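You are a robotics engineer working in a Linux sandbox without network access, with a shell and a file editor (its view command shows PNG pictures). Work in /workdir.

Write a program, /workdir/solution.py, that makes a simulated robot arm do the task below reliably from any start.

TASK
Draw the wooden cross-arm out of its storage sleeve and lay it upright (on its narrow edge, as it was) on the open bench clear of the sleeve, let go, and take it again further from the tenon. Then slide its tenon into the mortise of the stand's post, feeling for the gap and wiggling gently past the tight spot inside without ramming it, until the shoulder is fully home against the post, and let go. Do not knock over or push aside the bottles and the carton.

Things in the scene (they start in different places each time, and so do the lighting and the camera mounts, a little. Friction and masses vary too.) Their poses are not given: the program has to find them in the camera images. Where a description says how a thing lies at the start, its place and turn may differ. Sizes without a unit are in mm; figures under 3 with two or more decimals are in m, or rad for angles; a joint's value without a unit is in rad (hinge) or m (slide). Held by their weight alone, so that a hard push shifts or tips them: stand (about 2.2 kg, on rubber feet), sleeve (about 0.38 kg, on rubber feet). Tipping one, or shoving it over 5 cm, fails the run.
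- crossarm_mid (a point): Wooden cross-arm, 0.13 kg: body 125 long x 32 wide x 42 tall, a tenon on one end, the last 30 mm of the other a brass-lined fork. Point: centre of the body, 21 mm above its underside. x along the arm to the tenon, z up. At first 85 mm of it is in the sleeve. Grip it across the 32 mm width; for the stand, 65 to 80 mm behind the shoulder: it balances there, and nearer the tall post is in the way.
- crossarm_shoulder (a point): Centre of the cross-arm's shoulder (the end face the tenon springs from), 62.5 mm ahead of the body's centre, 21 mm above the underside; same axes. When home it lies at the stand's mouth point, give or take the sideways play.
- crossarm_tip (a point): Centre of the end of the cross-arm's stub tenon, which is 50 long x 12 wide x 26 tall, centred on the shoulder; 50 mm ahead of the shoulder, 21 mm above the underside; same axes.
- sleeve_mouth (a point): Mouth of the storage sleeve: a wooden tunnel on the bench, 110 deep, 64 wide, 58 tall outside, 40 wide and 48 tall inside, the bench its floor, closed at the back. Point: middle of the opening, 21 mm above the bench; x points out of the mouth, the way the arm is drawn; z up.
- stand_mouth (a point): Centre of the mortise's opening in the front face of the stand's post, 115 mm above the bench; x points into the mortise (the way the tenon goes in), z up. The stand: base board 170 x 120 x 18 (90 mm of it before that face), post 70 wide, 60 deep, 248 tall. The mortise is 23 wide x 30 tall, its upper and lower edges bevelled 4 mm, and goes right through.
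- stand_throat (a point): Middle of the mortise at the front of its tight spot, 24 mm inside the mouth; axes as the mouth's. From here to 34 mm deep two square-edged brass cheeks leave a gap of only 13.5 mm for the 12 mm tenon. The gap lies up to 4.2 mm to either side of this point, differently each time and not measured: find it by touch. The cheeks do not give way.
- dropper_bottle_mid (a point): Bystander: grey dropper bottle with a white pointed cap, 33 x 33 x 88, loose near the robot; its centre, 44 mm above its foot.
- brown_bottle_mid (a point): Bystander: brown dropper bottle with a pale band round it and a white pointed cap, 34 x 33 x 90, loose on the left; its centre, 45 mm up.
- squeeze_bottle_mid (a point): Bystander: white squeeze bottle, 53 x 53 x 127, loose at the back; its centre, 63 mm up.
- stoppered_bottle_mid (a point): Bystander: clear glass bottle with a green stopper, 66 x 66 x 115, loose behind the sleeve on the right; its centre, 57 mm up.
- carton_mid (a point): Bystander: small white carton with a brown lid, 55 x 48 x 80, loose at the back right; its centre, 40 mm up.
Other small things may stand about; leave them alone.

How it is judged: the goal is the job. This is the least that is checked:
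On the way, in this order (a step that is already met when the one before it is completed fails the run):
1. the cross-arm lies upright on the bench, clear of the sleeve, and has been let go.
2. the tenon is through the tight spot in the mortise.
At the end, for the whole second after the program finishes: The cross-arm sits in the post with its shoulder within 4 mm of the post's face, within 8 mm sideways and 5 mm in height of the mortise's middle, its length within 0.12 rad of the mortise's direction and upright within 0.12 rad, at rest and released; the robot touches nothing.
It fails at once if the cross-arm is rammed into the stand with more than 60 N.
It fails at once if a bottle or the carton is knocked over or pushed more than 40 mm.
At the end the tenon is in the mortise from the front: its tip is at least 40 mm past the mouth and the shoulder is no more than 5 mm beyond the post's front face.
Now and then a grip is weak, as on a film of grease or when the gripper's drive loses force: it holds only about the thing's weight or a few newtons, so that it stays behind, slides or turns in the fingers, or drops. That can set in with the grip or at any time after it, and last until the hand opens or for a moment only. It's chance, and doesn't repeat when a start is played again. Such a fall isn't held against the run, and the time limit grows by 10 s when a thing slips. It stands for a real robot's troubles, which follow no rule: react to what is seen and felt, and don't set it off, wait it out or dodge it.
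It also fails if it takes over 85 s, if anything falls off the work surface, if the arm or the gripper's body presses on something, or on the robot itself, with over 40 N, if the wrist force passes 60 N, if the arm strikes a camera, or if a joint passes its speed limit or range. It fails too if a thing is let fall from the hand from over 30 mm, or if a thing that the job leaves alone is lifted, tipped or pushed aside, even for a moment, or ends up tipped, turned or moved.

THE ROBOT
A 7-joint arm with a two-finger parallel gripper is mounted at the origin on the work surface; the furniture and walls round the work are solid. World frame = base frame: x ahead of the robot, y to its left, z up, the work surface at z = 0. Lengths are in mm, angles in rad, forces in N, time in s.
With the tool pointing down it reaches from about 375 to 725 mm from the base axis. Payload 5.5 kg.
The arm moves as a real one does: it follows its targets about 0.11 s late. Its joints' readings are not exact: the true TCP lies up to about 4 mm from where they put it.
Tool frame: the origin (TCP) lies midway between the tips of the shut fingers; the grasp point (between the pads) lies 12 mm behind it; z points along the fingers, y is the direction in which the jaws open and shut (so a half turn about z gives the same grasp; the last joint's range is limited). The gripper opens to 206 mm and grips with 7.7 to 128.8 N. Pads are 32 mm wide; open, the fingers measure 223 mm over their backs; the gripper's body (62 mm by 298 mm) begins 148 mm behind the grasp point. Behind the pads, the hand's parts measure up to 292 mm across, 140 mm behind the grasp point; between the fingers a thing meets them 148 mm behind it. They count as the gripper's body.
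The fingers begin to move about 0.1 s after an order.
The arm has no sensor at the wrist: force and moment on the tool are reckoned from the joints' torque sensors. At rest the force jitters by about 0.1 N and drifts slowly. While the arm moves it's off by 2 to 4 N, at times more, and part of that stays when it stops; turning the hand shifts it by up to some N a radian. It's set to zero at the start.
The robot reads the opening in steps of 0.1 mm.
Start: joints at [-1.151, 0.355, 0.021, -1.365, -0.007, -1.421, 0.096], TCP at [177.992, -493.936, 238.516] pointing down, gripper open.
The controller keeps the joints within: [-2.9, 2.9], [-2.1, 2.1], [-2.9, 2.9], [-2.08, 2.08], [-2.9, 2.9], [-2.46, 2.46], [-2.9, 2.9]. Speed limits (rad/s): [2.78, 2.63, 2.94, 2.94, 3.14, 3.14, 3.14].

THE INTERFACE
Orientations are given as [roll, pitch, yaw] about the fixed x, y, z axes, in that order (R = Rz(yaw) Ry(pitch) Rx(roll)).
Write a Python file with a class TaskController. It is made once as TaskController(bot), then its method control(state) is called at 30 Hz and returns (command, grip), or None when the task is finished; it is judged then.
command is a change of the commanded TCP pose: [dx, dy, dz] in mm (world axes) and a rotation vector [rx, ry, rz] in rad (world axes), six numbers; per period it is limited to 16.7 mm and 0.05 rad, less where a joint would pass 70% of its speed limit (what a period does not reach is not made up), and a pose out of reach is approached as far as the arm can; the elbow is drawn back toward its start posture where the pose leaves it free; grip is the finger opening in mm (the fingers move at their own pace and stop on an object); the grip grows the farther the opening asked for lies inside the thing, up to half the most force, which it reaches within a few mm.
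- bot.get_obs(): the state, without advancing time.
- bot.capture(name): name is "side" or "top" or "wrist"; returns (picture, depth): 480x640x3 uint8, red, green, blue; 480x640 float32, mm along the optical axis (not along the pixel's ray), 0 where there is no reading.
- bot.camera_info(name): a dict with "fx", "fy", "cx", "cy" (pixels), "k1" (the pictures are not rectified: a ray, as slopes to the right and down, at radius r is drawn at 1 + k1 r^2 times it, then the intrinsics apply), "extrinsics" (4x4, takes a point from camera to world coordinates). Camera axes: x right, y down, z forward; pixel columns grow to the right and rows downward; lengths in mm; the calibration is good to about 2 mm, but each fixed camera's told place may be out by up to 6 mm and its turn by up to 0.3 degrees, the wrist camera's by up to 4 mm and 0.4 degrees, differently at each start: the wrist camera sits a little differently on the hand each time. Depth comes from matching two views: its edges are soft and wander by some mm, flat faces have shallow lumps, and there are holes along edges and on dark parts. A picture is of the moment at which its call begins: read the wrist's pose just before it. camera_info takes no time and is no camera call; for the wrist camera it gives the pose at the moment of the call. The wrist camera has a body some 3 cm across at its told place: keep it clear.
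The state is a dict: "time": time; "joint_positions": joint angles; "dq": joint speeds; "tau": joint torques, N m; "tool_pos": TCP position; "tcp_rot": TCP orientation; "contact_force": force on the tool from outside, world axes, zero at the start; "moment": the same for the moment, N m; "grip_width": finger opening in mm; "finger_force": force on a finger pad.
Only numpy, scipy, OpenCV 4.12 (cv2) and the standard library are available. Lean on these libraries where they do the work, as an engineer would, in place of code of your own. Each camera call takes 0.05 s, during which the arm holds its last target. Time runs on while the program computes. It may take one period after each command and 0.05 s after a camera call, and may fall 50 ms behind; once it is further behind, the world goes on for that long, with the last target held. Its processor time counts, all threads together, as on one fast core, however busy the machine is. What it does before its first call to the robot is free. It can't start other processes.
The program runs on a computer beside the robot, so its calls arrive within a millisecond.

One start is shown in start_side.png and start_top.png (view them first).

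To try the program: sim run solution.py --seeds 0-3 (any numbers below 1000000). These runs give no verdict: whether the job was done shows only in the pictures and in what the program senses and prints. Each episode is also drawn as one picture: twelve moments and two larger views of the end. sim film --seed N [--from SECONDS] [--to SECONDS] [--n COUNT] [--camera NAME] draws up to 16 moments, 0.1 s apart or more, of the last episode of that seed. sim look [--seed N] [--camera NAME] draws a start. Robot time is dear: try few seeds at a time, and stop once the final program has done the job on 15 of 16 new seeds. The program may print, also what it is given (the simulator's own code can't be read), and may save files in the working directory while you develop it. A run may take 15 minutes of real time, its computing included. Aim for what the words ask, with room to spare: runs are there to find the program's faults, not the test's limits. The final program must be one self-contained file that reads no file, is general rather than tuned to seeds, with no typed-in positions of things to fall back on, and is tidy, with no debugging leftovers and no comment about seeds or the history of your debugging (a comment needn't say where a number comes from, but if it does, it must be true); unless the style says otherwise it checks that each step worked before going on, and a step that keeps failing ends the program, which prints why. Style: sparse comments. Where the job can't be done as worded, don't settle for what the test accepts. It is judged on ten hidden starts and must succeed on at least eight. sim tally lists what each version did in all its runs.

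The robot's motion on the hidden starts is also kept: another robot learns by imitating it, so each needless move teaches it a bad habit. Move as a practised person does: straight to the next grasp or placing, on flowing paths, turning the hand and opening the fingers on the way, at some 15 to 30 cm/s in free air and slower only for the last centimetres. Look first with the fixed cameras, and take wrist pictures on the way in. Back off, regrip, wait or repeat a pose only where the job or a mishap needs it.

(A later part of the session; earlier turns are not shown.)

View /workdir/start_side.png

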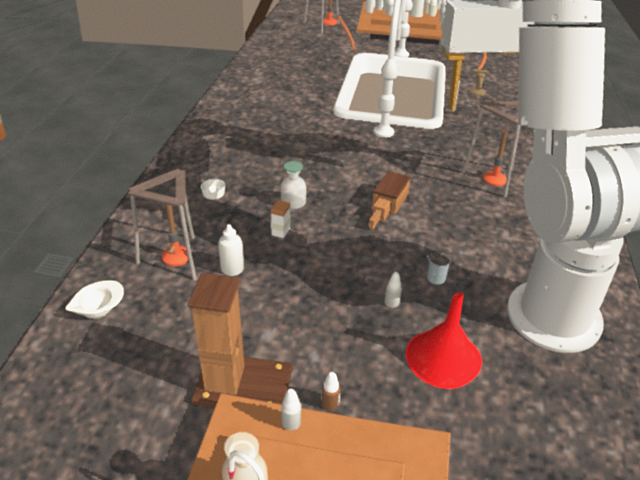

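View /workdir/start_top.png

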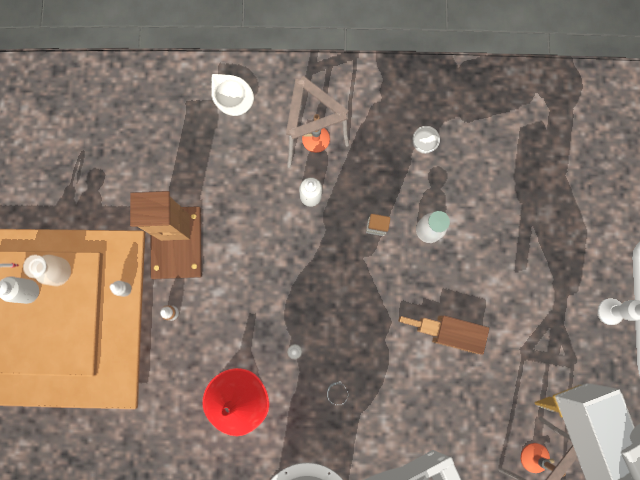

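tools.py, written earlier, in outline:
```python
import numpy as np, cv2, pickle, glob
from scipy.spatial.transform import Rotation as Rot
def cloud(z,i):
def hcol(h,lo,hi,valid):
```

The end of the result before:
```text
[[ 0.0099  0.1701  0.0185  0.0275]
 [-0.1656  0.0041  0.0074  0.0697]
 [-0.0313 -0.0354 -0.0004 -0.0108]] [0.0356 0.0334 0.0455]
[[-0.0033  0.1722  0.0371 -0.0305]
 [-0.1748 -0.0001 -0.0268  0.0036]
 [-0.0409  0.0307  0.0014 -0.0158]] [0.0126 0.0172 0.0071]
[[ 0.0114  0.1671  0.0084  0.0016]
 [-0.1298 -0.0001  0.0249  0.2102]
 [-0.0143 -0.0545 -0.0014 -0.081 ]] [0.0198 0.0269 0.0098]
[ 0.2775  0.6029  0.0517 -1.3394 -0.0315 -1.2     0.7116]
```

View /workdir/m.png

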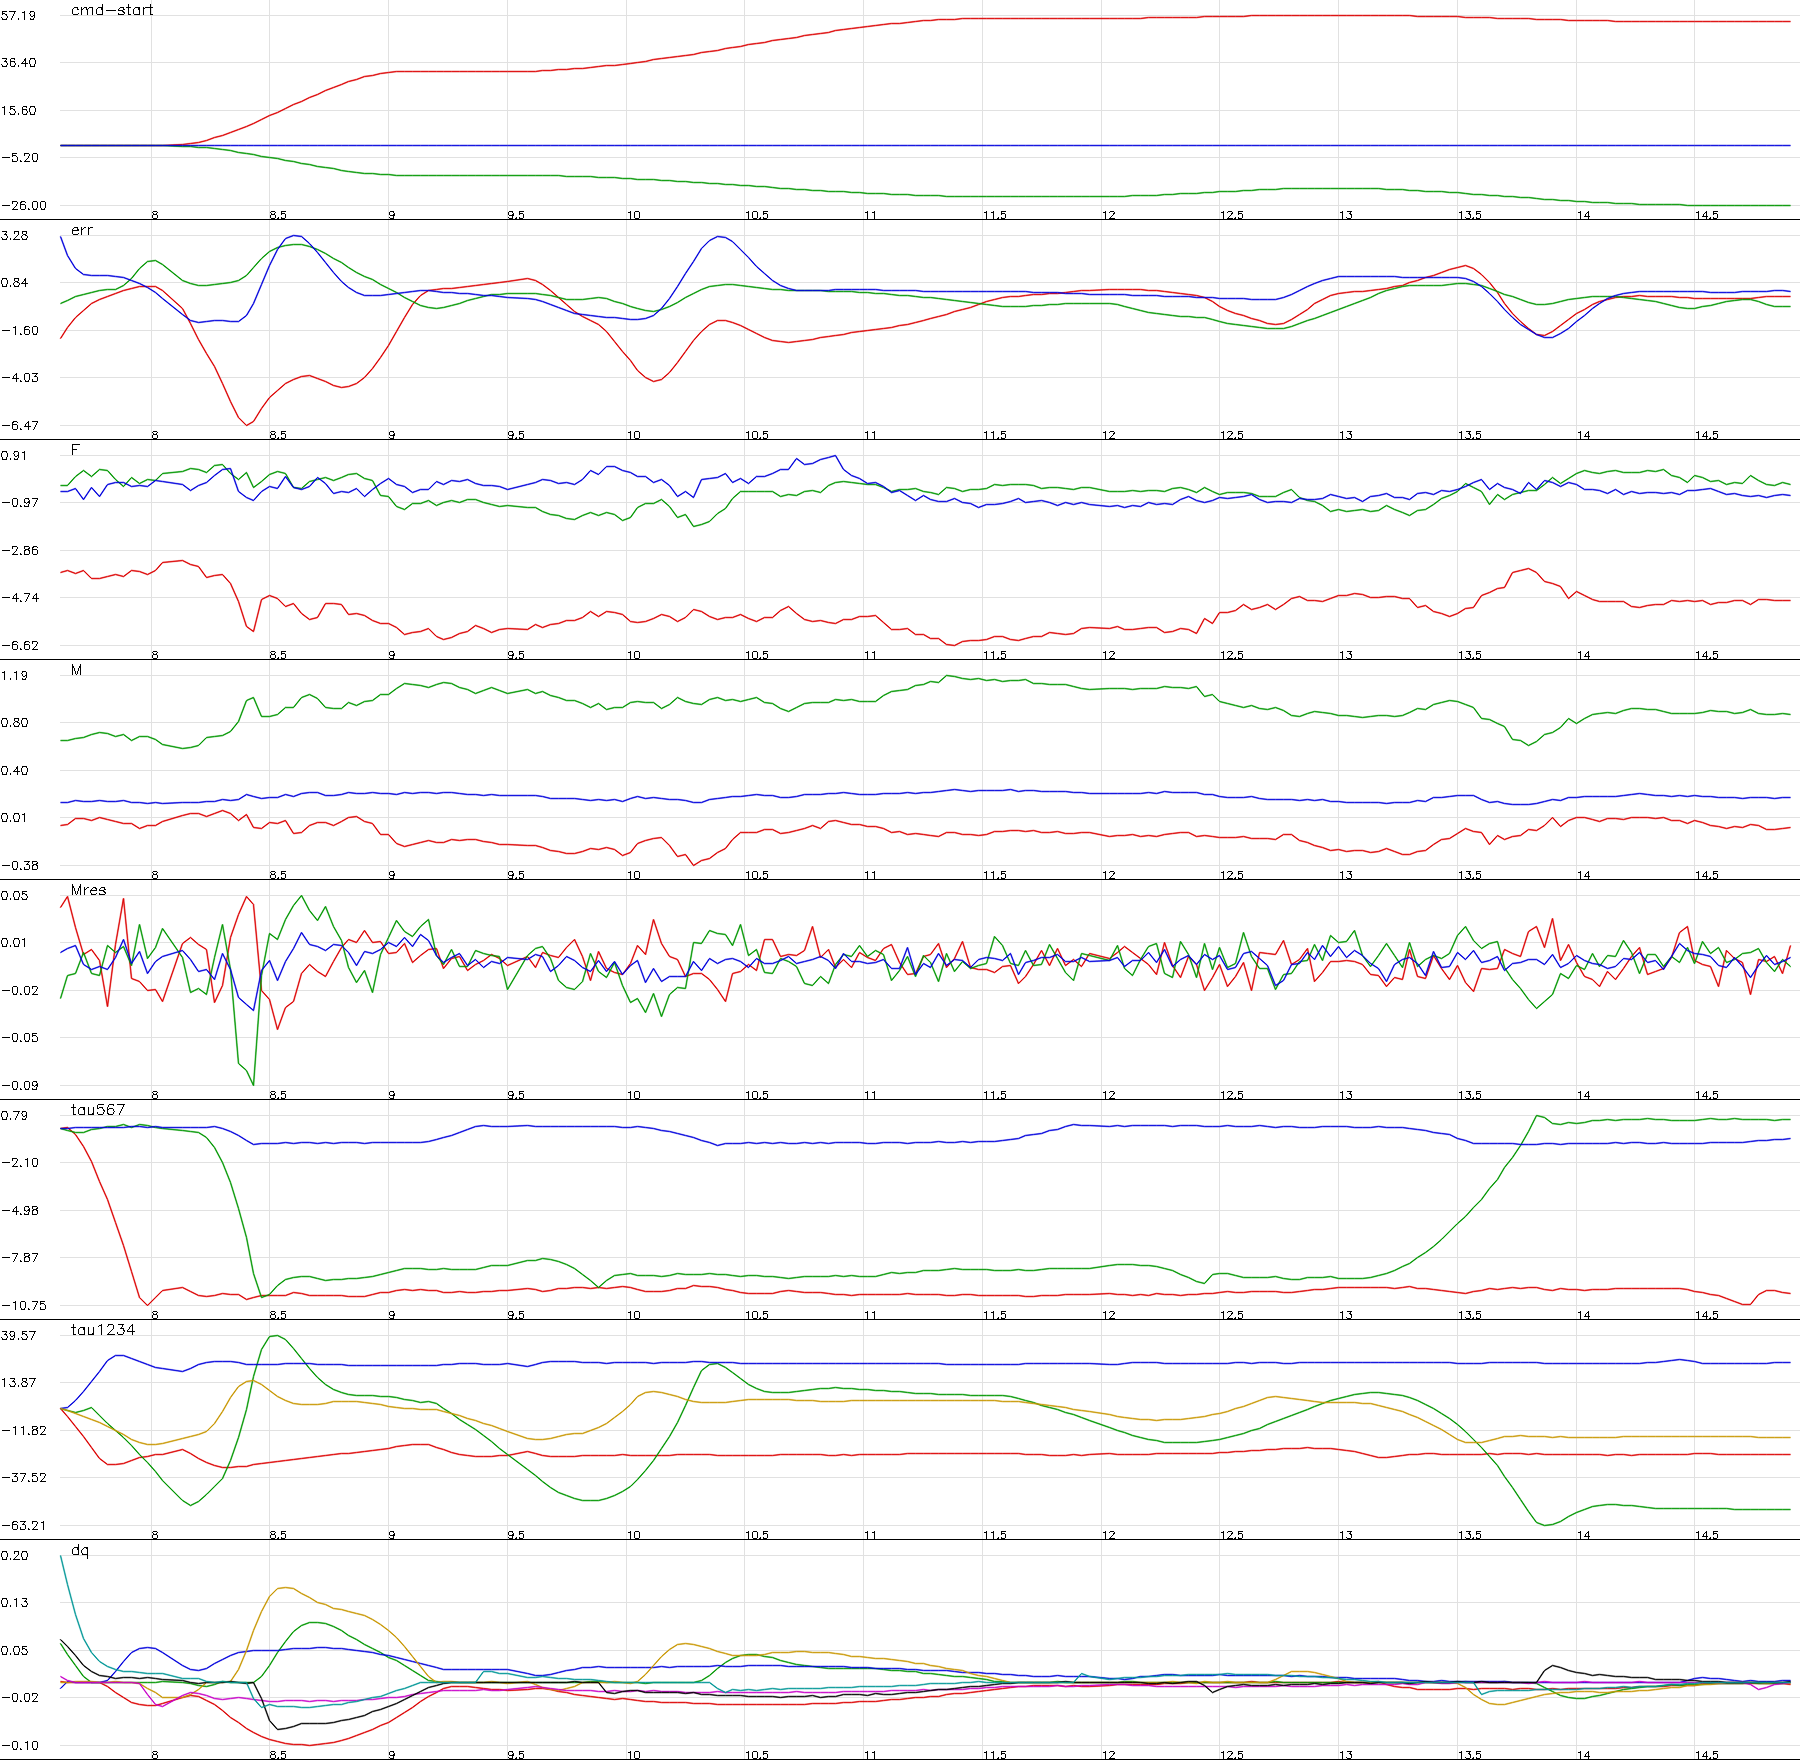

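```bash
cd /workdir; python3 -c "
from tools import *
np.set_printoptions(precision=4,suppress=True,linewidth=200)
log,pics=pickle.load(open(sorted(glob.glob('data/ex_*'))[-1],'rb'))
def tf(p,z,i,st):
    P=cloud(z,i);R=Rot.from_euler('xyz',st['tcp_rot']).as_matrix()
    Q=(P-st['tool_pos'])@R
    m=(z>0)&(abs(P[...,2])<12);A=np.c_[Q[m][:,:2],np.ones(m.sum())];h=P[m][:,2]
    k=np.ones(len(h),bool)
    for tol in (4,2,2): c=np.linalg.lstsq(A[k],h[k],rcond=None)[0];k=abs(A@c-h)<tol
    print(st['tool_pos'].round(),c,np.std((A@c-h)[k]).round(2), (R.T@(i['extrinsics'][:3,3]-st['tool_pos'])).round(2))
    return Q[z>0]
for tag,n,i,p,z,st in pics:
    if n=='wrist': Q=tf(p,z,i,st)
    if tag=='h150': Q0=Q
for fn in sorted(glob.glob('data/start*')):
    d=pickle.load(open(fn,'rb'));Q1=tf(*d['wrist'],d['st'])
ims=[]
for Q in (Q0,Q1):
  Q=Q[(Q[:,2]<8)&(Q[:,2]>-150)&(abs(Q[:,1])<150)]
  im=np.full((640,1200,3),255,np.uint8);im2=np.full((640,600,3),255,np.uint8)
  c=hcol(Q[:,0][None],-20,30,np.ones((1,len(Q)),bool))[0]
  im[((Q[:,2]+150)*4).astype(int),((Q[:,1]+150)*4).astype(int)]=c
  c=hcol(abs(Q[:,1][None]),20,120,np.ones((1,len(Q)),bool))[0]
  im2[((Q[:,2]+150)*4).astype(int),np.clip((Q[:,0]+75)*4,0,599).astype(int)]=c
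  for y in (-103,-30,0,30,103): im[::4,(y+150)*4]=0
  for x in (-16,0,16): im2[::4,(x+75)*4]=0
  im[600,::4]=0;im2[600,::4]=0
  ims.append(np.hstack([im,im2]))
cv2.imwrite('m.png',np.vstack(ims))
"
```

View /workdir/m.png

```bash
cd /workdir; for s in $(seq 100 129); do sim look --seed $s --camera top; done > looks.txt; python3 -c "
import cv2,numpy as np
I=[cv2.imread(l.split()[-1])[110:410,130:520] for l in open('looks.txt')]
cv2.imwrite('m2.png',np.vstack([np.hstack(I[k:k+5]) for k in range(0,30,5)]))
"
```

View /workdir/m2.png

```text
[ 428. -206.  242.] [-0.0009 -0.0109  1.2204] 0.87 [  71.9   -19.3  -259.09]
[ 473. -155.  193.] [ 0.0009 -0.0104  1.3192] 0.83 [  71.9  -19.3 -259.1]
[ 480. -144.  150.] [ 0.0023 -0.0094  1.3973] 0.8 [  71.9   -19.3  -259.09]
[ 487. -146.  138.] [ 0.0024 -0.0094  1.3719] 0.79 [  71.9  -19.3 -259.1]
[ 481. -144.   76.] [ 0.0022 -0.0094  1.5452] 0.74 [  71.9   -19.31 -259.1 ]
[492. -27. 159.] [-0.003  -0.011   1.3352] 0.8 [  71.9   -19.3  -259.09]
[511. 108. 160.] [-0.0068 -0.0084  1.2464] 0.8 [  71.9   -19.31 -259.1 ]
[524. 158. 134.] [-0.0078 -0.0061  1.3004] 0.78 [  71.9   -19.3  -259.09]
[538. 167. 106.] [-0.0078 -0.0047  1.3382] 0.76 [  71.9   -19.3  -259.09]
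[571. 153. 106.] [-0.0078 -0.0049  1.2873] 0.76 [  71.9   -19.3  -259.09]
[593. 143. 106.] [-0.0079 -0.0051  1.2874] 0.76 [  71.9   -19.3  -259.11]
[ 178. -494.  238.] [-0.007  -0.0085  1.2151] 0.86 [  71.9   -19.3  -259.09]
[ 178. -494.  238.] [-0.0052 -0.0001 -1.5343] 0.86 [  71.9   -19.28 -259.1 ]
[ 178. -494.  238.] [-0.0071 -0.0045 -1.4032] 0.86 [  71.9   -19.29 -259.1 ]
[ 178. -494.  238.] [-0.0074 -0.0061  1.4567] 0.86 [  71.9   -19.29 -259.1 ]
[ 178. -494.  238.] [-0.0051 -0.0029 -1.6855] 0.86 [  71.91  -19.28 -259.1 ]
[ 178. -494.  238.] [-0.0077 -0.0042 -3.7186] 0.86 [  71.9   -19.29 -259.1 ]
[ 178. -494.  238.] [-0.0095 -0.0014 -1.7732] 0.86 [  71.9   -19.29 -259.11]
[ 178. -494.  238.] [-0.0075 -0.0051  6.3498] 0.86 [  71.9   -19.3  -259.09]
```

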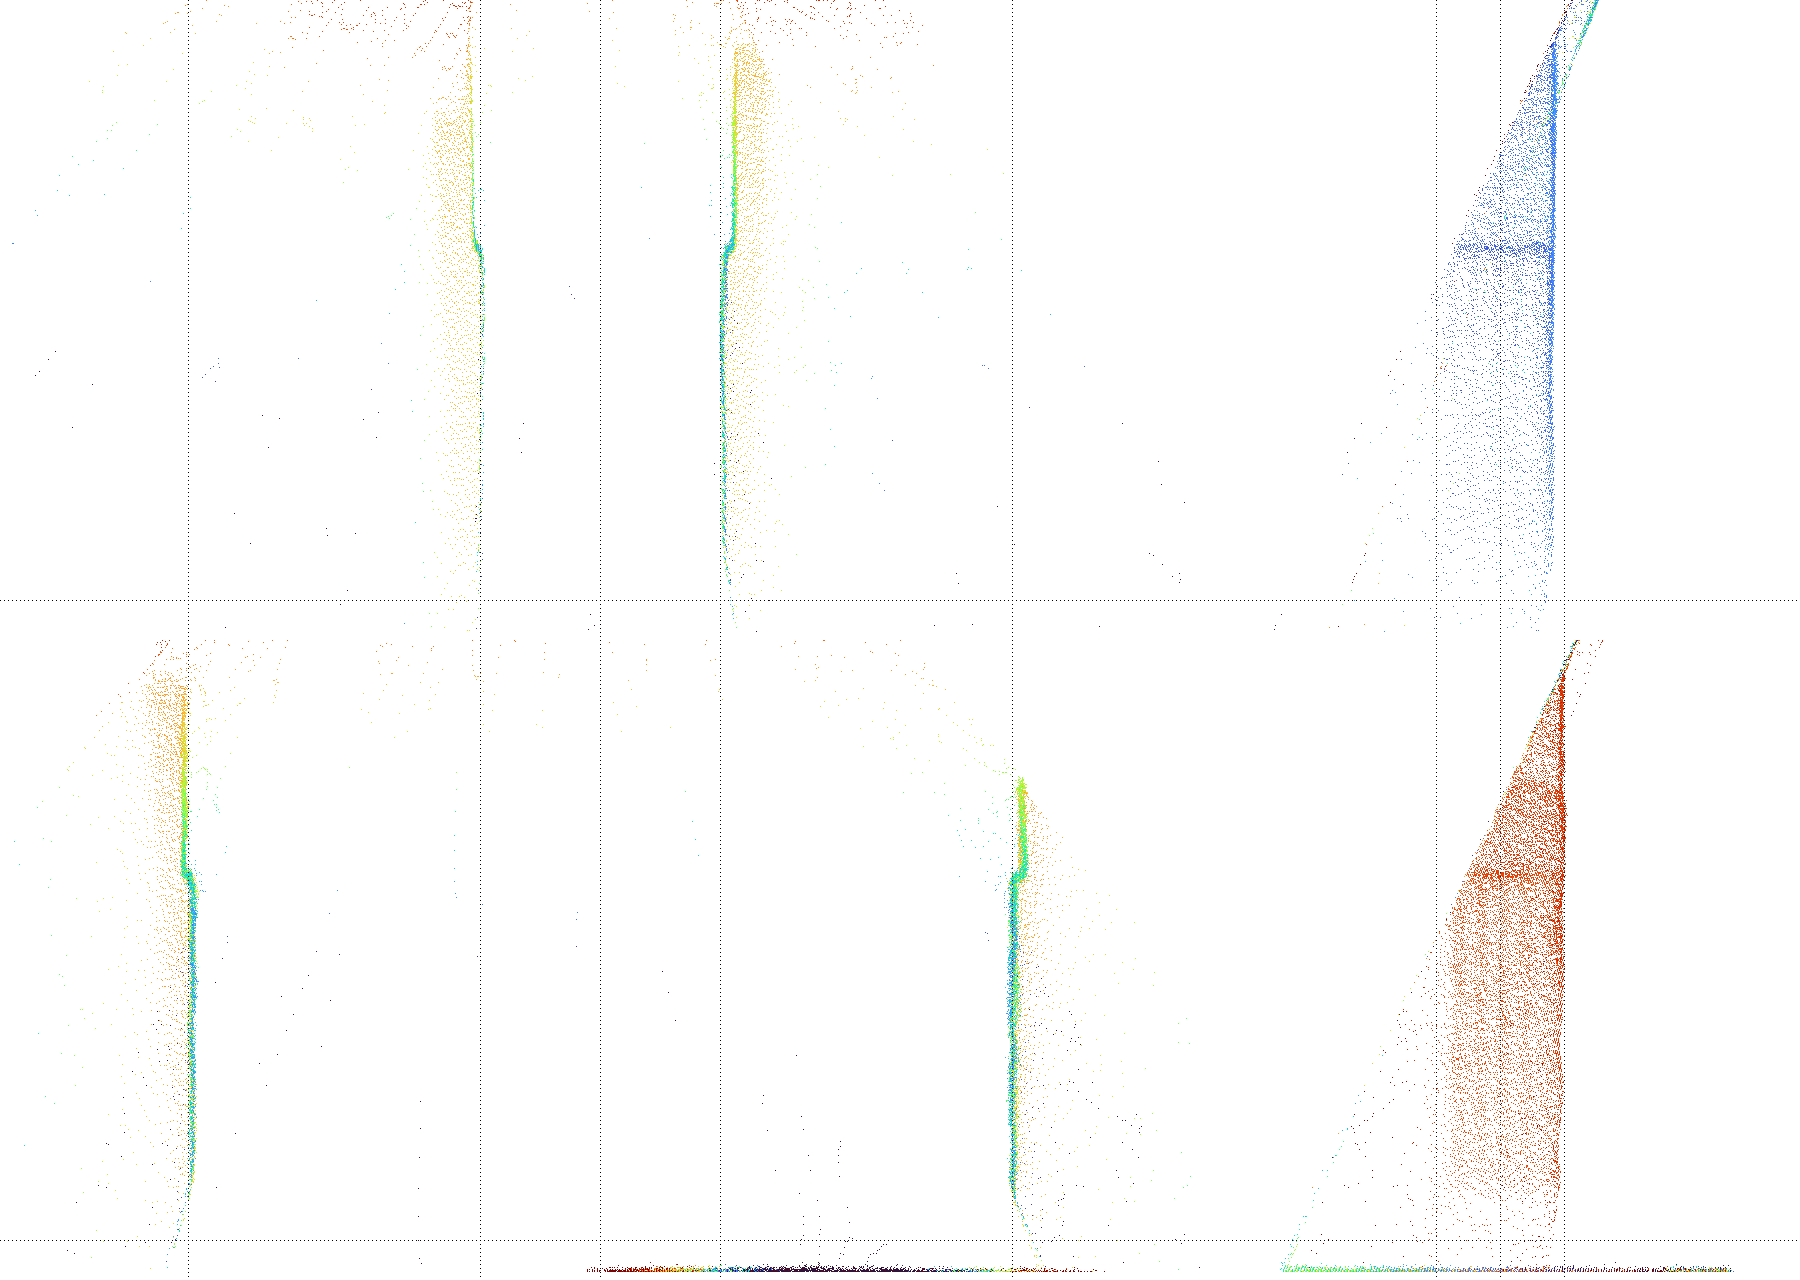

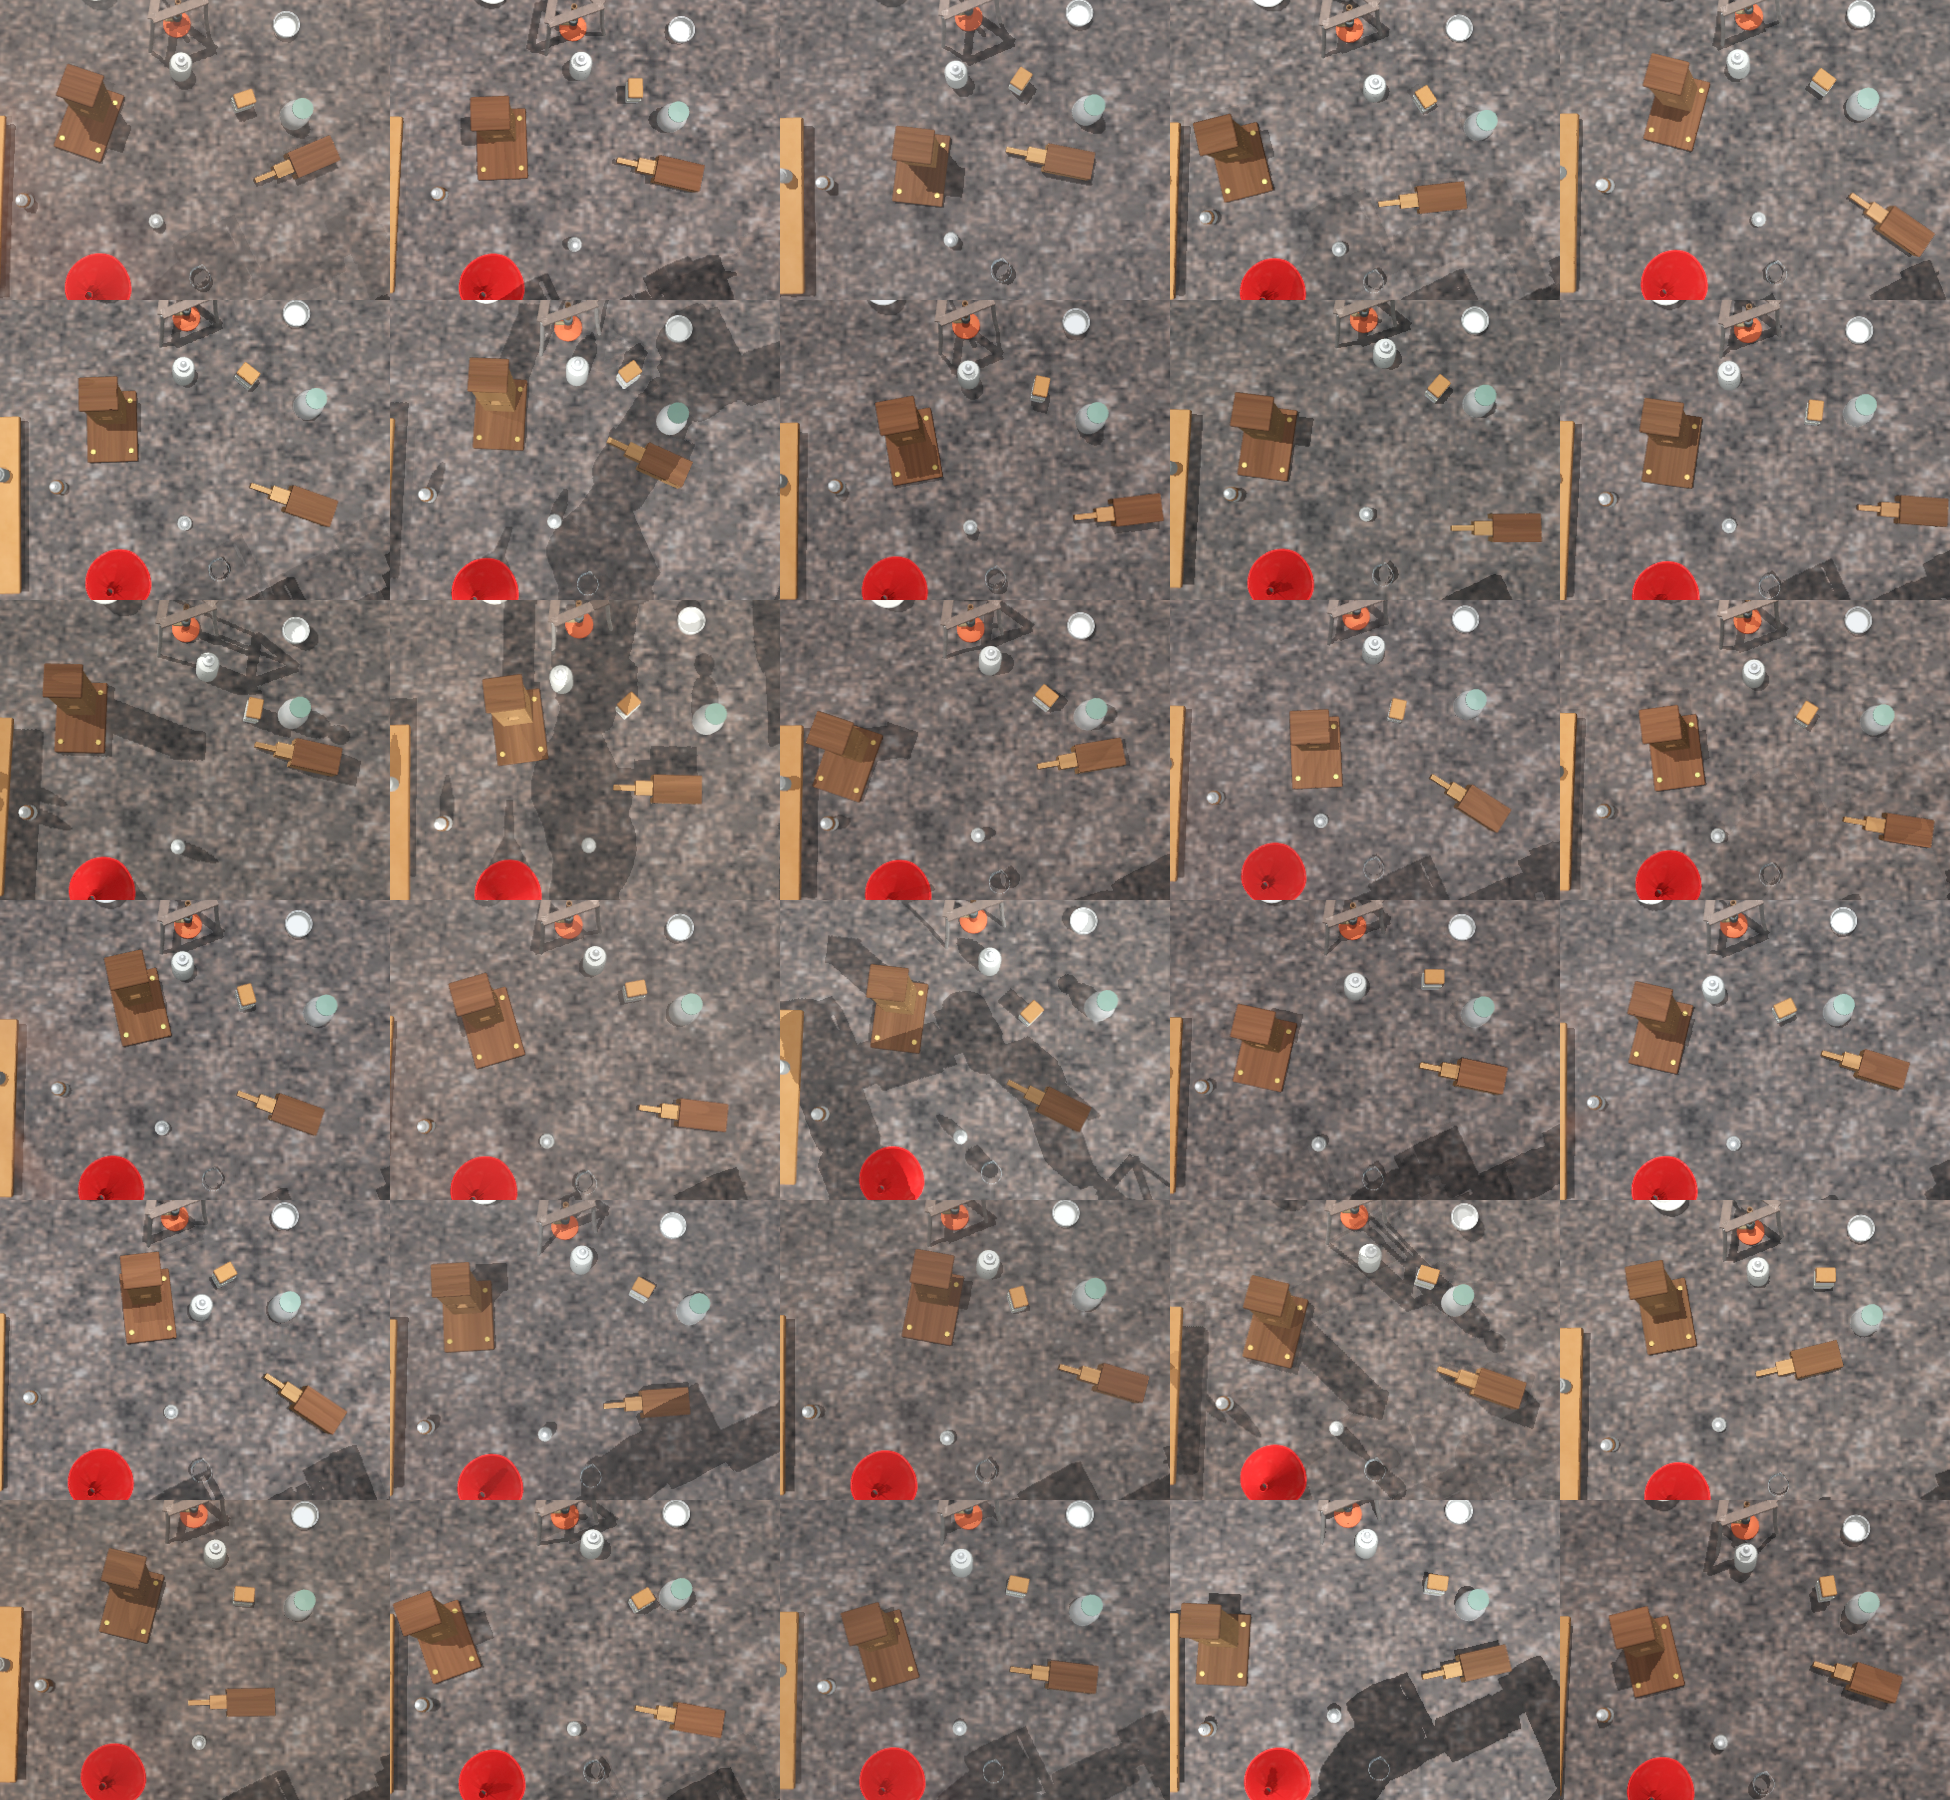

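```bash
cd /workdir; cat > part1.py <<'E'
"""Draw the cross-arm from its sleeve, regrip it on the bench and fit it into the stand.

Object frames: the cross-arm's lies at its shoulder, the sleeve's and the stand's at their mouths.
A hand pose is the vector [x, y, z, roll, pitch, yaw], with no roll or pitch when pointing down.
"""
import itertools

import cv2
import numpy as np
from scipy.interpolate import BSpline
from scipy.ndimage import correlate1d, gaussian_filter1d
from scipy.spatial.transform import Rotation

cv2.setNumThreads(1)

DT = 1 / 30
FLIP = np.diag([1.0, -1.0, -1.0, 1.0])
CELL, MAP_ORIGIN, MAP_SHAPE = 2.5, np.array([150.0, -650.0]), (300, 500)


class Failure(Exception):
    """The job cannot go on."""


class Mishap(Exception):
    """A step went wrong and has to be taken up again."""


# ---------------------------------------------------------------- geometry

def frame(x=0.0, y=0.0, z=0.0, roll=0.0, pitch=0.0, yaw=0.0):
    T = np.eye(4)
    T[:3, :3] = Rotation.from_euler("xyz", [roll, pitch, yaw]).as_matrix()
    T[:3, 3] = x, y, z
    return T


def vector(T, near_yaw=0.0):
    pose = np.r_[T[:3, 3], Rotation.from_matrix(T[:3, :3]).as_euler("xyz")]
    pose[5] = near_yaw + (pose[5] - near_yaw + np.pi) % (2 * np.pi) - np.pi
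    return pose


def apply(T, points):
    return np.asarray(points) @ T[:3, :3].T + T[:3, 3]


def between(A, B):
    """Frame B as seen from frame A."""
    return np.linalg.solve(A, B)


def grid(xs, ys, z, step):
    axes = [np.linspace(a, b, int(np.ceil((b - a) / step)) + 1) for a, b in (xs, ys)]
    return np.array([(x, y, z) for x in axes[0] for y in axes[1]], float)


class Model:
    """Upper faces of a thing, and their edges as (xs, ys, z, outward normal, least drop)."""

    def __init__(self, faces, edges):
        self.faces = np.vstack([grid(*face, 3.0) for face in faces])
        rows = [np.r_[point, normal, 0, drop]
                for xs, ys, z, normal, drop in edges for point in grid(xs, ys, z, 2.5)]
        rows = np.array(rows)
        self.edges, self.normals, self.drops = rows[:, :3], rows[:, 3:6], rows[:, 6]


def both_sides(xs, y, z, drop):
    return [(xs, (s * y, s * y), z, (0, s), drop) for s in (-1, 1)]


def arm_model(half_width, half_height, tenon_half_width, tenon_half_height):
    w, h, tw, th = half_width, half_height, tenon_half_width, tenon_half_height
    return Model(
        [((-90, -6), (6 - w, w - 6), h), ((8, 44), (4 - tw, tw - 4), th)],
        both_sides((-120, -5), w, h, 24) + both_sides((7, 46), tw, th, 22)
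        + [((0, 0), (3 - w, w - 3), h, (1, 0), h - th), ((50, 50), (3 - tw, tw - 3), th, (1, 0), 22)]
        + [((-125, -125), (s, s + 3), h, (-1, 0), 24) for s in (2 - w, w - 5)])


ARM = arm_model(16, 21, 6, 13)
SLEEVE = Model([((-100, -8), (-24, 24), 37)],
               both_sides((-105, -5), 32, 37, 30)
               + [((0, 0), (-28, 28), 37, (1, 0), 16), ((-110, -110), (-28, 28), 37, (-1, 0), 30)])
STAND = Model([((-82, -12), (-42, 42), -97)],
              both_sides((-84, 70), 60, -97, 18) + [((-90, -90), (-54, 54), -97, (-1, 0), 18)])


# ---------------------------------------------------------------- perception

class View:
    """One depth picture with its camera pose."""

    ray_cache = {}

    def __init__(self, name, info, depth, offset=np.zeros(3)):
        self.info, self.depth = info, depth
        self.pose = np.array(info["extrinsics"], float)
        self.pose[:3, 3] -= offset
        if name not in self.ray_cache:
            v, u = np.indices(depth.shape)
            x, y = (u - info["cx"]) / info["fx"], (v - info["cy"]) / info["fy"]
            r = np.linspace(0, 1.1, 500)
            stretch = 1 + info["k1"] * r * r
            k = np.interp(np.hypot(x, y), r * stretch, 1 / stretch)
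            self.ray_cache[name] = np.dstack([x * k, y * k, np.ones_like(k)])
        self.rays = self.ray_cache[name]

    def cloud(self, step):
        depth = self.depth[::step, ::step]
        seen = depth > 0
        return apply(self.pose, self.rays[::step, ::step][seen] * depth[seen, None])

    def probe(self, T, points):
        """What the camera sees in the direction of points given in frame T (NaN if nothing)."""
        info, to_camera = self.info, between(self.pose, T)
        p = apply(to_camera, points)
        slope = p[..., :2] / np.maximum(p[..., 2:], 1)
        r2 = np.sum(slope ** 2, axis=-1, keepdims=True)
        pixel = slope * (1 + info["k1"] * r2) * [info["fx"], info["fy"]] + [info["cx"], info["cy"]]
        pixel = np.rint(pixel).astype(int)
        inside = np.clip(pixel, 0, np.array(self.depth.shape[::-1]) - 1)
        depth = self.depth[inside[..., 1], inside[..., 0]].astype(float)
        depth[(depth == 0) | np.any(pixel != inside, axis=-1) | (r2[..., 0] > 1.2)] = np.nan
        return apply(np.linalg.inv(to_camera), p * (depth / p[..., 2])[..., None])

    def bench(self):
        """Frame that takes true bench coordinates to where this picture shows them."""
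        p = self.cloud(6)
        p = p[(np.abs(p[:, 2]) < 25) & (p[:, 0] < 900)]
        if len(p) < 200:
            return np.eye(4)
        A = np.c_[p[:, :2], np.ones(len(p))]
        c = np.array([0, 0, np.median(p[:, 2])])
        for tolerance in (10, 6, 4):
            near = np.abs(A @ c - p[:, 2]) < tolerance
            c = np.linalg.lstsq(A[near], p[near, 2], rcond=None)[0]
        return frame(z=c[2], roll=c[1], pitch=-c[0])


def robust_solve(A, b, scale):
    """Reweighted least squares; directions the data leave open stay at zero."""
    x, weights = np.zeros(A.shape[1]), np.ones(len(b))
    for width in (4 * scale, 2 * scale, scale, scale):
        x = np.linalg.solve((A.T * weights) @ A + 0.05 * np.eye(A.shape[1]), (A.T * weights) @ b)
        weights = 1 / (1 + ((A @ x - b) / width) ** 2) ** 2
    return x, np.abs(A @ x - b) < 2 * scale


def edge_offsets(view, T, model, reach):
    """How far outside each model edge point the depth drops away (NaN where it does not)."""
    steps = np.arange(-reach - 4, reach + 4.1, 0.5)
    seen = view.probe(T, model.edges[:, None] + steps[:, None] * model.normals[:, None])
    height = seen[..., 2] - model.edges[:, 2:]
    level = -model.drops[:, None] / 2
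    sign = 1.0 * (height > level) - (height <= level) 
    kernel = np.r_[np.ones(8), 0, -np.ones(8)]
    score = correlate1d(sign, kernel, mode="constant")
    score[correlate1d(1.0 * (height > 6), np.ones(21), mode="constant") > 0] = 0
    best = score.max(axis=1, keepdims=True)
    peak = score == best
    across = (peak * steps).sum(axis=1) / peak.sum(axis=1)
    across[(best[:, 0] < 11) | (peak.sum(axis=1) > 6)] = np.nan
    # Where the side face is in view the drop is seen part of the way down that face.
    eye = between(T, view.pose)[:3, 3] - model.edges
    outside = np.maximum(np.sum(eye * model.normals, axis=1), 0)
    return across + level[:, 0] * outside / eye[:, 2]


def fit(view, T, model, reach=10, pitch=False):
    """Refine pose T against a wrist picture; None if the thing is not seen there."""
    for reach, tolerance in ((reach, 12), (5, 5), (3, 3)):
        x = model.faces[:, 0]
        rise = view.probe(T, model.faces)[:, 2] - model.faces[:, 2]
        on = np.abs(rise) < tolerance
        if on.sum() < 25:
            return None
        (dz, tilt), flat = robust_solve(np.c_[np.ones(on.sum()), x[on] / 50 * pitch], rise[on], 1.0)
        T = T @ frame(z=dz, pitch=-tilt / 50)

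        offset = edge_offsets(view, T, model, reach)
        found = np.isfinite(offset)
        p, n = model.edges[found], model.normals[found]
        A = np.c_[n[:, :2], (p[:, 0] * n[:, 1] - p[:, 1] * n[:, 0]) / 50]
        (dx, dy, turn), good = robust_solve(A, offset[found], 1.2)
        T = T @ frame(dx, dy, yaw=turn / 50)
    ends, sides = np.count_nonzero(n[good, 0]), np.count_nonzero(n[good, 1])
    return T if ends >= 3 and sides >= 15 and good.mean() > 0.6 else None


def fit_on_bench(view, T, model, reach=10):
    """Like fit, for a thing that stands level with the bench."""
    x, y, z, _, _, yaw = vector(T)
    bench = view.bench()
    return fit(view, frame(x, y, z) @ frame(0, 0, 0, *vector(bench)[3:]) @ frame(yaw=yaw), model, reach)
E
cat > t1.py <<'E'
from part1 import *
import pickle,glob,time,base
np.set_printoptions(precision=2,suppress=True,linewidth=200)
log,pics=pickle.load(open(sorted(glob.glob('data/ex_*'))[-1],'rb'))
A=frame(479.2+40*np.cos(1.497),-165.8+40*np.sin(1.497),21,yaw=1.497); S=frame(479.2,-165.8,21,yaw=1.497); B=frame(685.7,106.2,115,yaw=-.3805)
def pv(T): 
    return None if T is None else vector(T)*[1,1,1,57.3,57.3,57.3]
for tag,n,i,p,z,st in pics:
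    if n!='wrist': continue
    v=View(n,i,z); t=time.time()
    print(tag,pv(fit_on_bench(v,A,ARM)),pv(fit_on_bench(v,S,SLEEVE)),pv(fit_on_bench(v,B,STAND)),round(time.time()-t,3))
    for T,m in ((A,ARM),(B,STAND)):
        T=fit_on_bench(v,T,m)
        if T is not None:
            o=edge_offsets(v,T,m,3); k=np.c_[m.normals[:,:2],m.edges[:,2],m.drops]
            print('      ',[(tuple(u.astype(int).tolist()),int(np.isfinite(o[(k==u).all(1)]).sum()),round(float(np.nanmean(np.r_[o[(k==u).all(1)],np.nan])),1)) for u in np.unique(k,axis=0) if np.isfinite(o[(k==u).all(1)]).any()])
def cal(i,z,st):
    v=View('wrist',i,z); H=frame(*st['tool_pos'],*st['tcp_rot'])@FLIP
    q=apply(np.linalg.inv(H),v.cloud(1)); w=st['grip_width']/2
    q=q[(q[:,2]>25)&(q[:,2]<75)]
    pad=q[abs(q[:,0]-2)<8]; a=[np.median(pad[abs(pad[:,1]-s*w)<8,1])-s*w for s in (-1,1)]
    mid=np.mean(a); fr=q[(abs(q[:,1]-mid)>w+2)&(abs(q[:,1]-mid)<w+7)&(abs(q[:,0]-15)<9)]
    print(np.array(a),mid.round(2),len(fr),np.median(fr[:,0]).round(2))
for tag,n,i,p,z,st in pics[1:4]: cal(i,z,st)
for fn in sorted(glob.glob('data/start*')):
    d=pickle.load(open(fn,'rb')); cal(d['wrist'][2],d['wrist'][1],d['st'])
E
python3 t1.py
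```

```text
move [ 472.75 -129.59   22.23    0.51   -0.38   83.44] [ 470.92 -168.97   22.57    0.51   -0.38   83.44] None 0.022
       [((0, -1, 13, 22), 17, -0.1), ((0, -1, 21, 24), 14, 0.2), ((0, 1, 13, 22), 17, -0.6), ((0, 1, 21, 24), 14, 0.4), ((1, 0, 13, 22), 4, 1.0), ((1, 0, 21, 8), 12, -0.4)]
move [ 473.07 -131.37   22.51    0.57   -0.17   81.68] [ 470.13 -170.34   22.64    0.56   -0.19   84.16] None 0.02
       [((0, -1, 13, 22), 17, -0.7), ((0, -1, 21, 24), 14, -0.7), ((0, 1, 13, 22), 17, -0.5), ((0, 1, 21, 24), 13, -0.9), ((1, 0, 13, 22), 4, -0.1), ((1, 0, 21, 8), 12, -0.2)]
h150 [ 474.17 -131.59   22.45    0.54   -0.09   82.38] [ 470.88 -171.48   22.91    0.54   -0.1    84.08] None 0.023
       [((0, -1, 13, 22), 17, -0.6), ((0, -1, 21, 24), 15, -0.7), ((0, 1, 13, 22), 17, -0.5), ((0, 1, 21, 24), 14, -1.6), ((1, 0, 13, 22), 4, -0.0), ((1, 0, 21, 8), 12, -0.1)]
move [ 474.25 -131.44   22.56    0.54   -0.09   82.32] [ 471.38 -171.99   22.93    0.54   -0.1    84.06] None 0.02
       [((0, -1, 13, 22), 17, -0.5), ((0, -1, 21, 24), 15, -0.6), ((0, 1, 13, 22), 17, -0.4), ((0, 1, 21, 24), 8, -1.2), ((1, 0, 13, 22), 4, 0.4), ((1, 0, 21, 8), 12, -0.0)]
h75 [ 474.78 -131.54   22.57    0.54   -0.08   82.57] None None 0.02
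       [((0, -1, 13, 22), 17, -0.5), ((0, -1, 21, 24), 15, -0.3), ((0, 1, 13, 22), 17, -0.4), ((0, 1, 21, 24), 14, -0.7), ((1, 0, 13, 22), 4, 0.0), ((1, 0, 21, 8), 12, -0.1)]
move None None [678.47 102.37 115.62   0.14   0.66 -19.12] 0.015
       [((-1, 0, -97, 18), 34, -0.0), ((0, -1, -97, 18), 63, -0.0)]
move [ 470.67 -130.37   20.99    0.53   -0.33   81.42] None [678.25 102.13 115.2    0.22   0.59 -19.49] 0.023
       [((0, -1, 13, 22), 16, -0.4), ((0, -1, 21, 24), 15, 0.2), ((0, 1, 13, 22), 16, -0.5), ((1, 0, 21, 8), 8, -0.1)]
       [((-1, 0, -97, 18), 45, 0.0), ((0, -1, -97, 18), 56, -0.2), ((0, 1, -97, 18), 41, -0.2)]
move None None [678.13 102.75 115.3    0.27   0.52 -19.79] 0.014
       [((-1, 0, -97, 18), 45, -0.1), ((0, -1, -97, 18), 44, -0.3), ((0, 1, -97, 18), 45, -0.3)]
s160 None None [678.27 103.05 115.5    0.29   0.44 -19.91] 0.014
       [((-1, 0, -97, 18), 45, 0.1), ((0, -1, -97, 18), 44, -0.5), ((0, 1, -97, 18), 49, -0.5)]
s125 None None [678.78 103.21 115.7    0.3    0.45 -19.93] 0.015
       [((-1, 0, -97, 18), 45, 0.1), ((0, -1, -97, 18), 39, -0.6), ((0, 1, -97, 18), 63, -0.3)]
s100 None None [678.91 103.35 115.86   0.3    0.44 -19.75] 0.015
       [((-1, 0, -97, 18), 45, 0.0), ((0, -1, -97, 18), 36, -0.7), ((0, 1, -97, 18), 44, -0.5)]
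[-0.79 -0.4 ] -0.59 584 12.84
[-0.84 -0.2 ] -0.52 592 12.77
[-0.75 -0.4 ] -0.58 585 12.72
[-0.99 -0.73] -0.86 559 12.82
[-1.19 -0.16] -0.67 638 11.72
[2.49 3.87] 3.18 635 13.26
[-0.11  0.66] 0.27 618 15.0
[-1.03 -0.16] -0.59 575 17.8
[-0.4   0.94] 0.27 587 16.26
[0.07 1.97] 1.02 716 14.13
[-0.65 -0.77] -0.71 450 15.17
```

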